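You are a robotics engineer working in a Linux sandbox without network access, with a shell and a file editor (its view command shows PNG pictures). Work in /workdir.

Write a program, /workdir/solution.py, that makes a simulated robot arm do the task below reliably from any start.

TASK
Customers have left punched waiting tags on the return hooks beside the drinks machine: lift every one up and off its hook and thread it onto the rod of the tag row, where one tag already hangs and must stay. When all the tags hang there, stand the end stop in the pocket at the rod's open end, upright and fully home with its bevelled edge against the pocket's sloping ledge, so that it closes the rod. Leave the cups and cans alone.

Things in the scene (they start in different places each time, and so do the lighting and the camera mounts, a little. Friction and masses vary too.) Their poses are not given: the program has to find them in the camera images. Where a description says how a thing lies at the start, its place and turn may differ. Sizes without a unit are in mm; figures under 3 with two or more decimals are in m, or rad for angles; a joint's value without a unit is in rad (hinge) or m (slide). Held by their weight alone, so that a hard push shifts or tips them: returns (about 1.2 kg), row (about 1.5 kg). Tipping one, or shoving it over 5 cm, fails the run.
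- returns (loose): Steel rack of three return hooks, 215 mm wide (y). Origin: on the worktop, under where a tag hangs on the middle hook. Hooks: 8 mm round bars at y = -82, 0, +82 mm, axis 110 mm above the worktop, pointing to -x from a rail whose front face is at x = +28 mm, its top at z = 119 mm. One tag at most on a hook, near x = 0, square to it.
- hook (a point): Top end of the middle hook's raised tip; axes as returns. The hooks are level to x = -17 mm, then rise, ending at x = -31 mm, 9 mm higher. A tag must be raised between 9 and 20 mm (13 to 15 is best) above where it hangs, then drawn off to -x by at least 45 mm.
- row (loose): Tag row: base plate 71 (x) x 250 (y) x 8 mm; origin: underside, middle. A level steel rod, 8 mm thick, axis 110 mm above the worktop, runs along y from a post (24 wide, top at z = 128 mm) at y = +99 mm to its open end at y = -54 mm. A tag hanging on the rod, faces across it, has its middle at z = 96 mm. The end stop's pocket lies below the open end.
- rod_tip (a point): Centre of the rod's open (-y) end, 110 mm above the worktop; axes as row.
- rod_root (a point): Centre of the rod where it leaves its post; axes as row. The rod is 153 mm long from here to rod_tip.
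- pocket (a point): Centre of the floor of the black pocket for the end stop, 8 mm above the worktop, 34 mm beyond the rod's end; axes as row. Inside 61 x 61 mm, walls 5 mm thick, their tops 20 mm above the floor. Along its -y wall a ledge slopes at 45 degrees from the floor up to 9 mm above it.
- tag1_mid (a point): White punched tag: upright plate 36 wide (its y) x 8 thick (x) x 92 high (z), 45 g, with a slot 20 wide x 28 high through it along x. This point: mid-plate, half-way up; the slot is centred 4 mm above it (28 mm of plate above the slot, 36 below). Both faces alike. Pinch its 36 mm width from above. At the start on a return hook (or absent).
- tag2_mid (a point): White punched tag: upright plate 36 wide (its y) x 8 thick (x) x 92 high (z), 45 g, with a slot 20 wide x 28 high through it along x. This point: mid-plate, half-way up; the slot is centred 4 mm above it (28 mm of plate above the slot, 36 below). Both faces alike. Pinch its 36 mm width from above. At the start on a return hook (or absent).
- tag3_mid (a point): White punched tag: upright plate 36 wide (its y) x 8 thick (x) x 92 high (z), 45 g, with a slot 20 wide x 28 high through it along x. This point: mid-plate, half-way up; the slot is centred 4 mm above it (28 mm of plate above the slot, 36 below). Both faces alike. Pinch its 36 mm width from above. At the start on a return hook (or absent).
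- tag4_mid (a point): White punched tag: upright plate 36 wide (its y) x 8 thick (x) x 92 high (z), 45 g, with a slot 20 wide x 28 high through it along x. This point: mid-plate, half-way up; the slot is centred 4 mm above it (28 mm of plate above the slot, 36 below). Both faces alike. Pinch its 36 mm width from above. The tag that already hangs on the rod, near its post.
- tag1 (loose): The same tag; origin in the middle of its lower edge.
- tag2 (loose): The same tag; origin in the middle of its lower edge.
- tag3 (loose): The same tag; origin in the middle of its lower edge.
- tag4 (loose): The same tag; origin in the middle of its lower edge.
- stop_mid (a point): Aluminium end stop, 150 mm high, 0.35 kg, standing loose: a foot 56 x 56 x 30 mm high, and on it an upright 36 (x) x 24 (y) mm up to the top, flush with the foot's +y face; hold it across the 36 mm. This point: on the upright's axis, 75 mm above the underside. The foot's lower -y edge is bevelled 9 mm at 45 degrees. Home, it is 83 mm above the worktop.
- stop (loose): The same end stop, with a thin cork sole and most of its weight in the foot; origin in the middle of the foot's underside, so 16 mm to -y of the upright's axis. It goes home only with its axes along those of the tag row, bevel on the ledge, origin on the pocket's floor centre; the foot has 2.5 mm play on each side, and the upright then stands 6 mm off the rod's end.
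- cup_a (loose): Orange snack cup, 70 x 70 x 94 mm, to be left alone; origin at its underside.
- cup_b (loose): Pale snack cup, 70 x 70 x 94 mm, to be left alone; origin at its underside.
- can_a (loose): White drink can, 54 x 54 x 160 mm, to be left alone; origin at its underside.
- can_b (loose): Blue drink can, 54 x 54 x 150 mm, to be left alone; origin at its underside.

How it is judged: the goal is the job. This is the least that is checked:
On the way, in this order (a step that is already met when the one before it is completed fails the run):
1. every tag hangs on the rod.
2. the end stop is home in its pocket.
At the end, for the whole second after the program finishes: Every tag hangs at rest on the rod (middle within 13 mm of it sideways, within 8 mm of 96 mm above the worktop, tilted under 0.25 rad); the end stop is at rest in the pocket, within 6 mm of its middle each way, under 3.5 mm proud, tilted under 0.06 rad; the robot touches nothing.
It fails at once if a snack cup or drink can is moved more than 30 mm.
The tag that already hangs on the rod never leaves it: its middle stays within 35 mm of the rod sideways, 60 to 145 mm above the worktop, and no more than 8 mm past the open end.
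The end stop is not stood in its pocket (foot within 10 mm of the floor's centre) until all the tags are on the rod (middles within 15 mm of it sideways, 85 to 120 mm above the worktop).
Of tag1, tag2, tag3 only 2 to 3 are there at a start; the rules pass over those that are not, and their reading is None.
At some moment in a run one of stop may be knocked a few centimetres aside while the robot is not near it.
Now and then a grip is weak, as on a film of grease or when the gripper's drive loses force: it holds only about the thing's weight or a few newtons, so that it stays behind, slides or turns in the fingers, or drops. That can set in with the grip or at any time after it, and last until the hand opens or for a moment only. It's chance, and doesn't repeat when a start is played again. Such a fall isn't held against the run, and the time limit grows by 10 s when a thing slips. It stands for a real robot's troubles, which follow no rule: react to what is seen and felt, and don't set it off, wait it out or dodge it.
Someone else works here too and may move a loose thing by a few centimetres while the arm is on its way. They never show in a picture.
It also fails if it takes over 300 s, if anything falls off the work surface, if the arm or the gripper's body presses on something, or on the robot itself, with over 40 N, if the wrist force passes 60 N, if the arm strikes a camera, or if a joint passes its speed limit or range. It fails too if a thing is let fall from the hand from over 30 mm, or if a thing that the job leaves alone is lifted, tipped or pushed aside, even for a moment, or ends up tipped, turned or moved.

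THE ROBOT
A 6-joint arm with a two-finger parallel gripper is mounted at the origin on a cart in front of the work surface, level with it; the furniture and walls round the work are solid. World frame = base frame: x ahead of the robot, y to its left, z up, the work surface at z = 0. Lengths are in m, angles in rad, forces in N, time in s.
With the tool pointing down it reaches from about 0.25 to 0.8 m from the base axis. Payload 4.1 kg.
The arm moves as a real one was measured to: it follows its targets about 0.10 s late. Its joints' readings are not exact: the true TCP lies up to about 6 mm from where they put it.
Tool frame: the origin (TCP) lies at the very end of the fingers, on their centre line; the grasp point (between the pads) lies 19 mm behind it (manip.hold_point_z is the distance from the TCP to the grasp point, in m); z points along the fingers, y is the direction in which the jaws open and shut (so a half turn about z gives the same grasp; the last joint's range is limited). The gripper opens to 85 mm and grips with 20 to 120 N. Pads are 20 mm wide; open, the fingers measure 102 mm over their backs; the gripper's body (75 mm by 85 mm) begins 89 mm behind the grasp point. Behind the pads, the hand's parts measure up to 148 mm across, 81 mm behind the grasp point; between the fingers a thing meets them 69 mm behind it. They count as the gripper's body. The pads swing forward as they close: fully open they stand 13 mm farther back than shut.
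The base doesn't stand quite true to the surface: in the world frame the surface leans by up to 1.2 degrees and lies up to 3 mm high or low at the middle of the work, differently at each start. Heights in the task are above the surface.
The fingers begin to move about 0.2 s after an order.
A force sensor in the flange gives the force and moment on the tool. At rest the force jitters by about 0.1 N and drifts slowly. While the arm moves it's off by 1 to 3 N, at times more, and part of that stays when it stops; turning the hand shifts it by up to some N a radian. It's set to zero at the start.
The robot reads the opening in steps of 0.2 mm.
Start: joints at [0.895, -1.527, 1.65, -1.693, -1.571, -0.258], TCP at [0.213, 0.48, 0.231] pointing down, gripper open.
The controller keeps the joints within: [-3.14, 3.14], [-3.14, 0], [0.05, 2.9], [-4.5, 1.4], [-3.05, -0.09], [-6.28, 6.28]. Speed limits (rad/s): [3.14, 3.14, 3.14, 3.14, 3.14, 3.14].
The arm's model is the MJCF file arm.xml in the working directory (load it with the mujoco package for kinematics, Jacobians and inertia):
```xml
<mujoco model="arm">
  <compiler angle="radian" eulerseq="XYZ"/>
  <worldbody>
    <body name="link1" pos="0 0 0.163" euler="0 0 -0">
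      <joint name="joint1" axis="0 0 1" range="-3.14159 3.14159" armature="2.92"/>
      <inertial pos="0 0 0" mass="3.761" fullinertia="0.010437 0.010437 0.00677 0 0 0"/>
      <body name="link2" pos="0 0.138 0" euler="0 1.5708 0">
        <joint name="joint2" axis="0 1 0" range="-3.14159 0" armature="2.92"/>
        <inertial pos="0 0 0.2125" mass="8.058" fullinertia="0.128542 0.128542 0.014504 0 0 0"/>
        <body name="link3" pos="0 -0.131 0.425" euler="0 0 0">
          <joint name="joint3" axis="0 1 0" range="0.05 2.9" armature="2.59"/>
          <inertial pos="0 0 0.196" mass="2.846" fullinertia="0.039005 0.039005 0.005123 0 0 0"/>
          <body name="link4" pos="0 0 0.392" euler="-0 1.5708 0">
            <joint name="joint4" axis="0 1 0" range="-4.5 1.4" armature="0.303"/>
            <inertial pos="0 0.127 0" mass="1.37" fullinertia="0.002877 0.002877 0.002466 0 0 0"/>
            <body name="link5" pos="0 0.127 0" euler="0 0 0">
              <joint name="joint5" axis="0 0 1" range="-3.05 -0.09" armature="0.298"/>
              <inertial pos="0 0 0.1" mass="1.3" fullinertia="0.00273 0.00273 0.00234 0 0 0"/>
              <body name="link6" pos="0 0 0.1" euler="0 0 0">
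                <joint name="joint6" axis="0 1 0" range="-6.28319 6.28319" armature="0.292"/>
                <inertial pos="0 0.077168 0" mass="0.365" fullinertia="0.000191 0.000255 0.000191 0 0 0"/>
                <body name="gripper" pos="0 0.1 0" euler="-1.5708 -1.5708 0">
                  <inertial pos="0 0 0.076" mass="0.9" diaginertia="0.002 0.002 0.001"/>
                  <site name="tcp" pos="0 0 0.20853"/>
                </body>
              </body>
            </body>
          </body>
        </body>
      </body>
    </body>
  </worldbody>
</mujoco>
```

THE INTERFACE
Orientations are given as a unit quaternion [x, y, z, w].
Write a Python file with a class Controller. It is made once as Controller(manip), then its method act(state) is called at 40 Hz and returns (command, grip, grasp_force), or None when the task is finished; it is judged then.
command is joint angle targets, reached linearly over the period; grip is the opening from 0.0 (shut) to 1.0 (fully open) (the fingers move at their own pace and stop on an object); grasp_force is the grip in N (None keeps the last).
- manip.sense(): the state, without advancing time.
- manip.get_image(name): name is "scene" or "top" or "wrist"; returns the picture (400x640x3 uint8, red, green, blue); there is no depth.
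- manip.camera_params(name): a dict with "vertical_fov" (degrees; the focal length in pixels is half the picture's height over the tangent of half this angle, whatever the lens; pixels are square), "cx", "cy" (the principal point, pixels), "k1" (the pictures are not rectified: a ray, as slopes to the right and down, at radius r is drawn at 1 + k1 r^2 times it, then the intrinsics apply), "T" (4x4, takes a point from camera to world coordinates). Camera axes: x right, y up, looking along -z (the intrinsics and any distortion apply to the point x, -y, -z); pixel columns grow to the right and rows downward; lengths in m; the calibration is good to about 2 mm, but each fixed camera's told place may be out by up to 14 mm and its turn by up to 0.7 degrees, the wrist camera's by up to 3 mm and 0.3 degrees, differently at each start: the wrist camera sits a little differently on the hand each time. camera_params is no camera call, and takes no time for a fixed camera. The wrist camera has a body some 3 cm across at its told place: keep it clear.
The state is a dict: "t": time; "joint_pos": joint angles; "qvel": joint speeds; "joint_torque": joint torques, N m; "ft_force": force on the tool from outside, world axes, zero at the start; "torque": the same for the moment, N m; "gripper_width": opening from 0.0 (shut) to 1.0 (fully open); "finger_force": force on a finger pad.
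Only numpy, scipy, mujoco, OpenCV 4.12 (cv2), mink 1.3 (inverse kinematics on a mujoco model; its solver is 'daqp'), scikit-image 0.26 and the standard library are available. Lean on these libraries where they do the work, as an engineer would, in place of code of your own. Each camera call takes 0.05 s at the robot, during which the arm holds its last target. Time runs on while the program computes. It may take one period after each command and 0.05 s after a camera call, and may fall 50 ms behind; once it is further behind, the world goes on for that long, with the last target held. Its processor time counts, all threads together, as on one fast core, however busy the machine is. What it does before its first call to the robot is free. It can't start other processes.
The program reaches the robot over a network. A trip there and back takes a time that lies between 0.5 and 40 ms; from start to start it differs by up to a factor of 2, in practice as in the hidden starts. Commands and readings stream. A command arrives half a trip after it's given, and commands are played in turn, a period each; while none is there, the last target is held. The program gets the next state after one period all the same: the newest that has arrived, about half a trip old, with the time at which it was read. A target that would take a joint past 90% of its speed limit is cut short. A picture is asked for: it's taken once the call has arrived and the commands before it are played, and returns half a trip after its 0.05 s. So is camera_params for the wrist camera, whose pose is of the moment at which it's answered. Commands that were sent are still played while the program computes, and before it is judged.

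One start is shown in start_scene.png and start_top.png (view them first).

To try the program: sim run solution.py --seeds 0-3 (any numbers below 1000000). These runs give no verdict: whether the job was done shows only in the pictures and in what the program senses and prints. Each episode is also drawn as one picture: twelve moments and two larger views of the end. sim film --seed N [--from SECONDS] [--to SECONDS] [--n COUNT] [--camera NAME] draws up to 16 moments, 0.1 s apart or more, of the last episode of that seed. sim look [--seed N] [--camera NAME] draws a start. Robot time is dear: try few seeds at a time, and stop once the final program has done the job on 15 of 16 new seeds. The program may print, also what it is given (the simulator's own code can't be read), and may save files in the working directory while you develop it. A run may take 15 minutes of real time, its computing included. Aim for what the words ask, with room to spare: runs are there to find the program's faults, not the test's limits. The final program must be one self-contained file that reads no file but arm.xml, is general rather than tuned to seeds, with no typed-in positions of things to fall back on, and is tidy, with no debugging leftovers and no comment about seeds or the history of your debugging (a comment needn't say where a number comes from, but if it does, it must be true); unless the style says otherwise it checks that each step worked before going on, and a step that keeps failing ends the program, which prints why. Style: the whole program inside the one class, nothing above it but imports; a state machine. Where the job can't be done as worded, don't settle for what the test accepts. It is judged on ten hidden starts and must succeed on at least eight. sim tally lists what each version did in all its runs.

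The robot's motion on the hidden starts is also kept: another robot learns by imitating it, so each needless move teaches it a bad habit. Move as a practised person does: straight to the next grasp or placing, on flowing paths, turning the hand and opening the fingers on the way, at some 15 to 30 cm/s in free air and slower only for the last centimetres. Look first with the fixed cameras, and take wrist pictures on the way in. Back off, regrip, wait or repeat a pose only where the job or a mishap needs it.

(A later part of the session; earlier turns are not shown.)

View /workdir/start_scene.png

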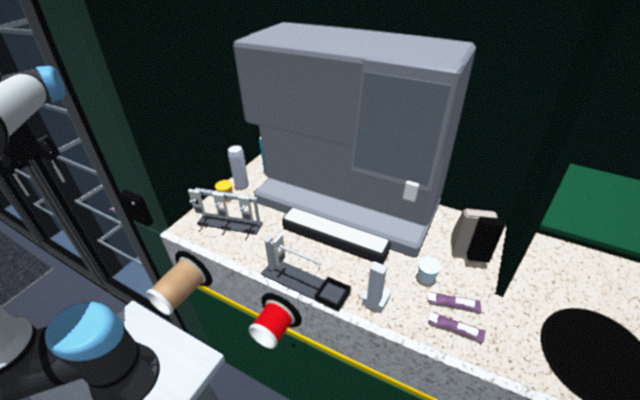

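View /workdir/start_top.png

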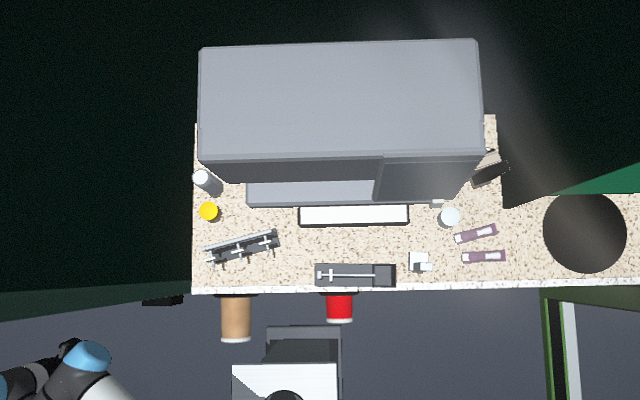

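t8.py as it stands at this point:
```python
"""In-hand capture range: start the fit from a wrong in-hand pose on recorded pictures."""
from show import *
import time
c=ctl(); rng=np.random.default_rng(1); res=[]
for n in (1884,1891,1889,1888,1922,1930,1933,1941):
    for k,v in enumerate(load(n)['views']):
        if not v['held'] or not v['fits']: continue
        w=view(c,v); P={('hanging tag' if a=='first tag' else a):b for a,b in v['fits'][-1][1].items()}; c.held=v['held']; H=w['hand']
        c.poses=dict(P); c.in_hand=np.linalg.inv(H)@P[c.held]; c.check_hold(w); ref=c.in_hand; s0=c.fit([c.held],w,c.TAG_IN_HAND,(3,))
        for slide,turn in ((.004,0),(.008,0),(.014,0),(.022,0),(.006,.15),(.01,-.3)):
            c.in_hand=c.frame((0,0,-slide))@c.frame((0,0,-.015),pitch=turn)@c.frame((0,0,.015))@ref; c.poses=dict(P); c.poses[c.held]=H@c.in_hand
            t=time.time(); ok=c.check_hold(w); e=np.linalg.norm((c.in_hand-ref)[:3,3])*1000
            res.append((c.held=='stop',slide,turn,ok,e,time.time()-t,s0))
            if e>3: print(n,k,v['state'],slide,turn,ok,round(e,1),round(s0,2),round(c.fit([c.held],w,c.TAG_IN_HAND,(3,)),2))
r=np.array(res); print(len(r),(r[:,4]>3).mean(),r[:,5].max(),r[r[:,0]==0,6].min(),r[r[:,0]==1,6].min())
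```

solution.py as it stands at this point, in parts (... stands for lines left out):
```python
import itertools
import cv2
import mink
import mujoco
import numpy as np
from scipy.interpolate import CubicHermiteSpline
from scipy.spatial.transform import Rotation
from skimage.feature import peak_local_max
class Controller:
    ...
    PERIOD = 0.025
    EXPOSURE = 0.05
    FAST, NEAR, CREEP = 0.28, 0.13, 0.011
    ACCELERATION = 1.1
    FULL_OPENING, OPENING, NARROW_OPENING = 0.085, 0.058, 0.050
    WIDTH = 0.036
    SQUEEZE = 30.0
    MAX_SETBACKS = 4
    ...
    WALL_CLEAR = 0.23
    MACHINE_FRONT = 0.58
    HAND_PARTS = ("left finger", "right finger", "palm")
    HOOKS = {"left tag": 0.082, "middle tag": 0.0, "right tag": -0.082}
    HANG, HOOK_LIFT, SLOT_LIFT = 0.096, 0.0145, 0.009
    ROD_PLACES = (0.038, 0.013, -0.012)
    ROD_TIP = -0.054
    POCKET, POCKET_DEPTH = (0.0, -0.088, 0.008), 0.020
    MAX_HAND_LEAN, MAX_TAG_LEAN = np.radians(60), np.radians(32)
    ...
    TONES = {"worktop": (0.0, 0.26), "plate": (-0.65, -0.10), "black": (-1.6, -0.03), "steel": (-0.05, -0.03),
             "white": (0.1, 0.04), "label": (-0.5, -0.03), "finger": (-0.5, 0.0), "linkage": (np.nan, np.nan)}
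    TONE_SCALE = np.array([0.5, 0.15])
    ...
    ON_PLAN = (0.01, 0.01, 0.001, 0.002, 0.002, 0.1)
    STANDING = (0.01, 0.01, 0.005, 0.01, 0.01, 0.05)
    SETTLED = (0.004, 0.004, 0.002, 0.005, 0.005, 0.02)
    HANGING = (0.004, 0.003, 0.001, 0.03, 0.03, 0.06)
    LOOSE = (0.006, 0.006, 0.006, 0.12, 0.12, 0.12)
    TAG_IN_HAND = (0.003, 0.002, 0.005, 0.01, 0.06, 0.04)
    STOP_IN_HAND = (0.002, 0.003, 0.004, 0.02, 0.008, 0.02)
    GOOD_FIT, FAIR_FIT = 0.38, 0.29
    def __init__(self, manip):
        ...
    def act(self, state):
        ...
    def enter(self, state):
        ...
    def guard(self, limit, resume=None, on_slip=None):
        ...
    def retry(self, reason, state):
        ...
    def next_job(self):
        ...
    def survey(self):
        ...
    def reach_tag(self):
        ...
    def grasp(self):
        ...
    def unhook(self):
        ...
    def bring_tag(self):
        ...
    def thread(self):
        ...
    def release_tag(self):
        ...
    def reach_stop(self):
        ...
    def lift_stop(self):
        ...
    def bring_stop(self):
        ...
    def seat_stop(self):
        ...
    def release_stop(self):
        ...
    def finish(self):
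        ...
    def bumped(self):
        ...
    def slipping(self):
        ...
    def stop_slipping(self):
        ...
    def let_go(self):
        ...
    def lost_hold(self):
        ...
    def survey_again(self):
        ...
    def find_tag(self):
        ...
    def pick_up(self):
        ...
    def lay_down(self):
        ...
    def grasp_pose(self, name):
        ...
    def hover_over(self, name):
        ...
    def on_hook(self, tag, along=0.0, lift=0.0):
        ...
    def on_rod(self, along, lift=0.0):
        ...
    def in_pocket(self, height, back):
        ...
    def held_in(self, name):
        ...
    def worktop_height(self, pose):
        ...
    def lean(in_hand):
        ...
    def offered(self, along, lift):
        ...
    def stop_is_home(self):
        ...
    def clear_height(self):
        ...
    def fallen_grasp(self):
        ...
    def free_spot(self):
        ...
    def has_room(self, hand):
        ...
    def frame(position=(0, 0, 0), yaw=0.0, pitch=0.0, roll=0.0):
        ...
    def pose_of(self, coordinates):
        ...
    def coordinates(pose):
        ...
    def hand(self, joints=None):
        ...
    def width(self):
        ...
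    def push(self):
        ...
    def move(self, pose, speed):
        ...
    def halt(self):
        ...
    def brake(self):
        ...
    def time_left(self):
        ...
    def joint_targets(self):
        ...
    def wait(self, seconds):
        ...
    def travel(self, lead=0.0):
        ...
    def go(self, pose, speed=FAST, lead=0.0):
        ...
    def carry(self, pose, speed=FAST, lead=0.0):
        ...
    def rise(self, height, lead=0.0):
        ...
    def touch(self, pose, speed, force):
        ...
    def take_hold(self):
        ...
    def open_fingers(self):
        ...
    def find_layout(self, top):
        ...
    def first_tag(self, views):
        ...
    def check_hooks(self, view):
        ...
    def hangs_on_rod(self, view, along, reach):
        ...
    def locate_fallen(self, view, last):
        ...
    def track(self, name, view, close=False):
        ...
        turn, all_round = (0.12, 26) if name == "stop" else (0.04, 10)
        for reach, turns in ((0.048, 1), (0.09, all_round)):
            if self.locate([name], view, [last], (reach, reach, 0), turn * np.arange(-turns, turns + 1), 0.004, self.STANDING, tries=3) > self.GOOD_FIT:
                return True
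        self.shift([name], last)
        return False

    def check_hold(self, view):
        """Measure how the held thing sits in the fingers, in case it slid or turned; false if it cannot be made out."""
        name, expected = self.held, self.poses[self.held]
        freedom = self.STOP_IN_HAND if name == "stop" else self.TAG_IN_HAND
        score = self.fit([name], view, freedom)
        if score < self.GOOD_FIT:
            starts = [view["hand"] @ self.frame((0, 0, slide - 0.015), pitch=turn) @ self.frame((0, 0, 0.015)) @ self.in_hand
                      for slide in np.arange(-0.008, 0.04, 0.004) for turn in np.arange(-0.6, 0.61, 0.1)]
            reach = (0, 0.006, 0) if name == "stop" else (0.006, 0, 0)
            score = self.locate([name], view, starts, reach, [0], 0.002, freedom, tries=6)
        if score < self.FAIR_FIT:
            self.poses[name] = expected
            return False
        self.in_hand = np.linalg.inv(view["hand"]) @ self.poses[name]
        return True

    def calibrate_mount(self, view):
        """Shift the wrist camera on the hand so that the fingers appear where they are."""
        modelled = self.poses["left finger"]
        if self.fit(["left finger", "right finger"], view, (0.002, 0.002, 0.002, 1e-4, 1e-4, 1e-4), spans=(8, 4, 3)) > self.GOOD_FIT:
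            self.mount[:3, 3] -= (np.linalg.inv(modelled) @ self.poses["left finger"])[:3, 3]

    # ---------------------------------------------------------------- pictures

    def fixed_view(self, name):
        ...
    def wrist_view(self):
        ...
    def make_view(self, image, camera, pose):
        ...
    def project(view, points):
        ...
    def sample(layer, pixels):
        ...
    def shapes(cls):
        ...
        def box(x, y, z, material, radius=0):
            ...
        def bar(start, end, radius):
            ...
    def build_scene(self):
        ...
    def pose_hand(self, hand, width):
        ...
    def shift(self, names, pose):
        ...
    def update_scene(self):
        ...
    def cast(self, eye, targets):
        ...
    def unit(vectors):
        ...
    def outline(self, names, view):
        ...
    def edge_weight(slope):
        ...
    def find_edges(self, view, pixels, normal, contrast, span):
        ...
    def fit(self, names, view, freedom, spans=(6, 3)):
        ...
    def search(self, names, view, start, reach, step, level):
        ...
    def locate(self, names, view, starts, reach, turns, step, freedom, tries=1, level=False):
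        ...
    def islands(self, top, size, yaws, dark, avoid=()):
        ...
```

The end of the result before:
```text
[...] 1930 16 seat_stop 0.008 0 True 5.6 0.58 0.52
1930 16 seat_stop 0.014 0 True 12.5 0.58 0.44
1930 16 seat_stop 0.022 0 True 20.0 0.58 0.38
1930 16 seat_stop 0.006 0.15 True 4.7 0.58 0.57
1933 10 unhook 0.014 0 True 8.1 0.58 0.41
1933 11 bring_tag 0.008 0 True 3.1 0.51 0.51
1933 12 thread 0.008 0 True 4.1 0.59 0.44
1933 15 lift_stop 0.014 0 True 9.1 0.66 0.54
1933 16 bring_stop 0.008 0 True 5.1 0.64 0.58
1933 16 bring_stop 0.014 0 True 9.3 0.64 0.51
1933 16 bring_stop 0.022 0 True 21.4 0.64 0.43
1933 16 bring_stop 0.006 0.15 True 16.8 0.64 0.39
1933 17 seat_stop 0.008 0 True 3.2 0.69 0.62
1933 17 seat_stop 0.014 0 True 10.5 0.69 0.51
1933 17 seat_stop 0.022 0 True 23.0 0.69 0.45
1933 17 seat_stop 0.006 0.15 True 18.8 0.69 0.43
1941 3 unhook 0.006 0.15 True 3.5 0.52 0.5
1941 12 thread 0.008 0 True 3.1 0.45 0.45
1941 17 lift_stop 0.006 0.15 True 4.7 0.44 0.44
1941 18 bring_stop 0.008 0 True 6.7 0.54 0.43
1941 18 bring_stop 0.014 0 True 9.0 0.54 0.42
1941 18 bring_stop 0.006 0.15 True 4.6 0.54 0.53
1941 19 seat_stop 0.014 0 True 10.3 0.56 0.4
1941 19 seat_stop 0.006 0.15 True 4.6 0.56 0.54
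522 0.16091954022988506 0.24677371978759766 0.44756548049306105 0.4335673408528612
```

```bash
cd /workdir; python3 - <<'E'
s=open('solution.py').read()
i=s.index('    def check_hold('); j=s.index('    def calibrate_mount')
s=s[:i]+'''    def check_hold(self, view):
        """Measure how the held thing sits in the fingers, in case it slid or turned; false if it cannot be made out."""
        name, hand = self.held, view["hand"]
        freedom = self.STOP_IN_HAND if name == "stop" else self.TAG_IN_HAND
        reach = (0, 0.004, 0.006) if name == "stop" else (0.004, 0, 0.006)
        score, pose = self.fit([name], view, freedom), self.poses[name]
        for turns, enough in (([0], 1.0), (np.arange(-0.6, 0.61, 0.08), 0.47)):
            if score < enough:
                starts = [hand @ self.frame((0, 0, slide - 0.015), pitch=turn) @ self.frame((0, 0, 0.015)) @ self.in_hand
                          for slide in (-0.012, 0, 0.012, 0.024) for turn in turns]
                found = self.locate([name], view, starts, reach, [0], 0.0015, freedom, tries=3)
                if found > score + 0.02:
                    score, pose = found, self.poses[name]
        if score > self.FAIR_FIT:
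            self.in_hand = np.linalg.inv(hand) @ pose
        self.poses[name] = hand @ self.in_hand
        return score > self.FAIR_FIT

'''+s[j:]
open('solution.py','w').write(s)
E
sed -i 's/(.014,0),(.022,0)/(.014,0),(.022,0),(0,0)/; s/slide,turn in (\(.*\)):/slide,turn in (\1):/' t8.py; sed -i 's/if e>3:/if e>3.5:/' t8.py; python3 t8.py | tail -50
```

```text
1884 14 bring_tag 0.01 -0.3 True 4.1 0.57 0.58
1888 15 seat_stop 0.006 0.15 True 11.7 0.66 0.54
1922 4 unhook 0.014 0 True 3.8 0.6 0.62
1922 9 unhook 0.014 0 True 3.7 0.57 0.59
1930 16 seat_stop 0.006 0.15 True 4.5 0.58 0.57
1941 19 seat_stop 0.006 0.15 True 5.3 0.56 0.5
609 0.034482758620689655 0.13398122787475586 0.44756548049295475 0.43356734085323245
```

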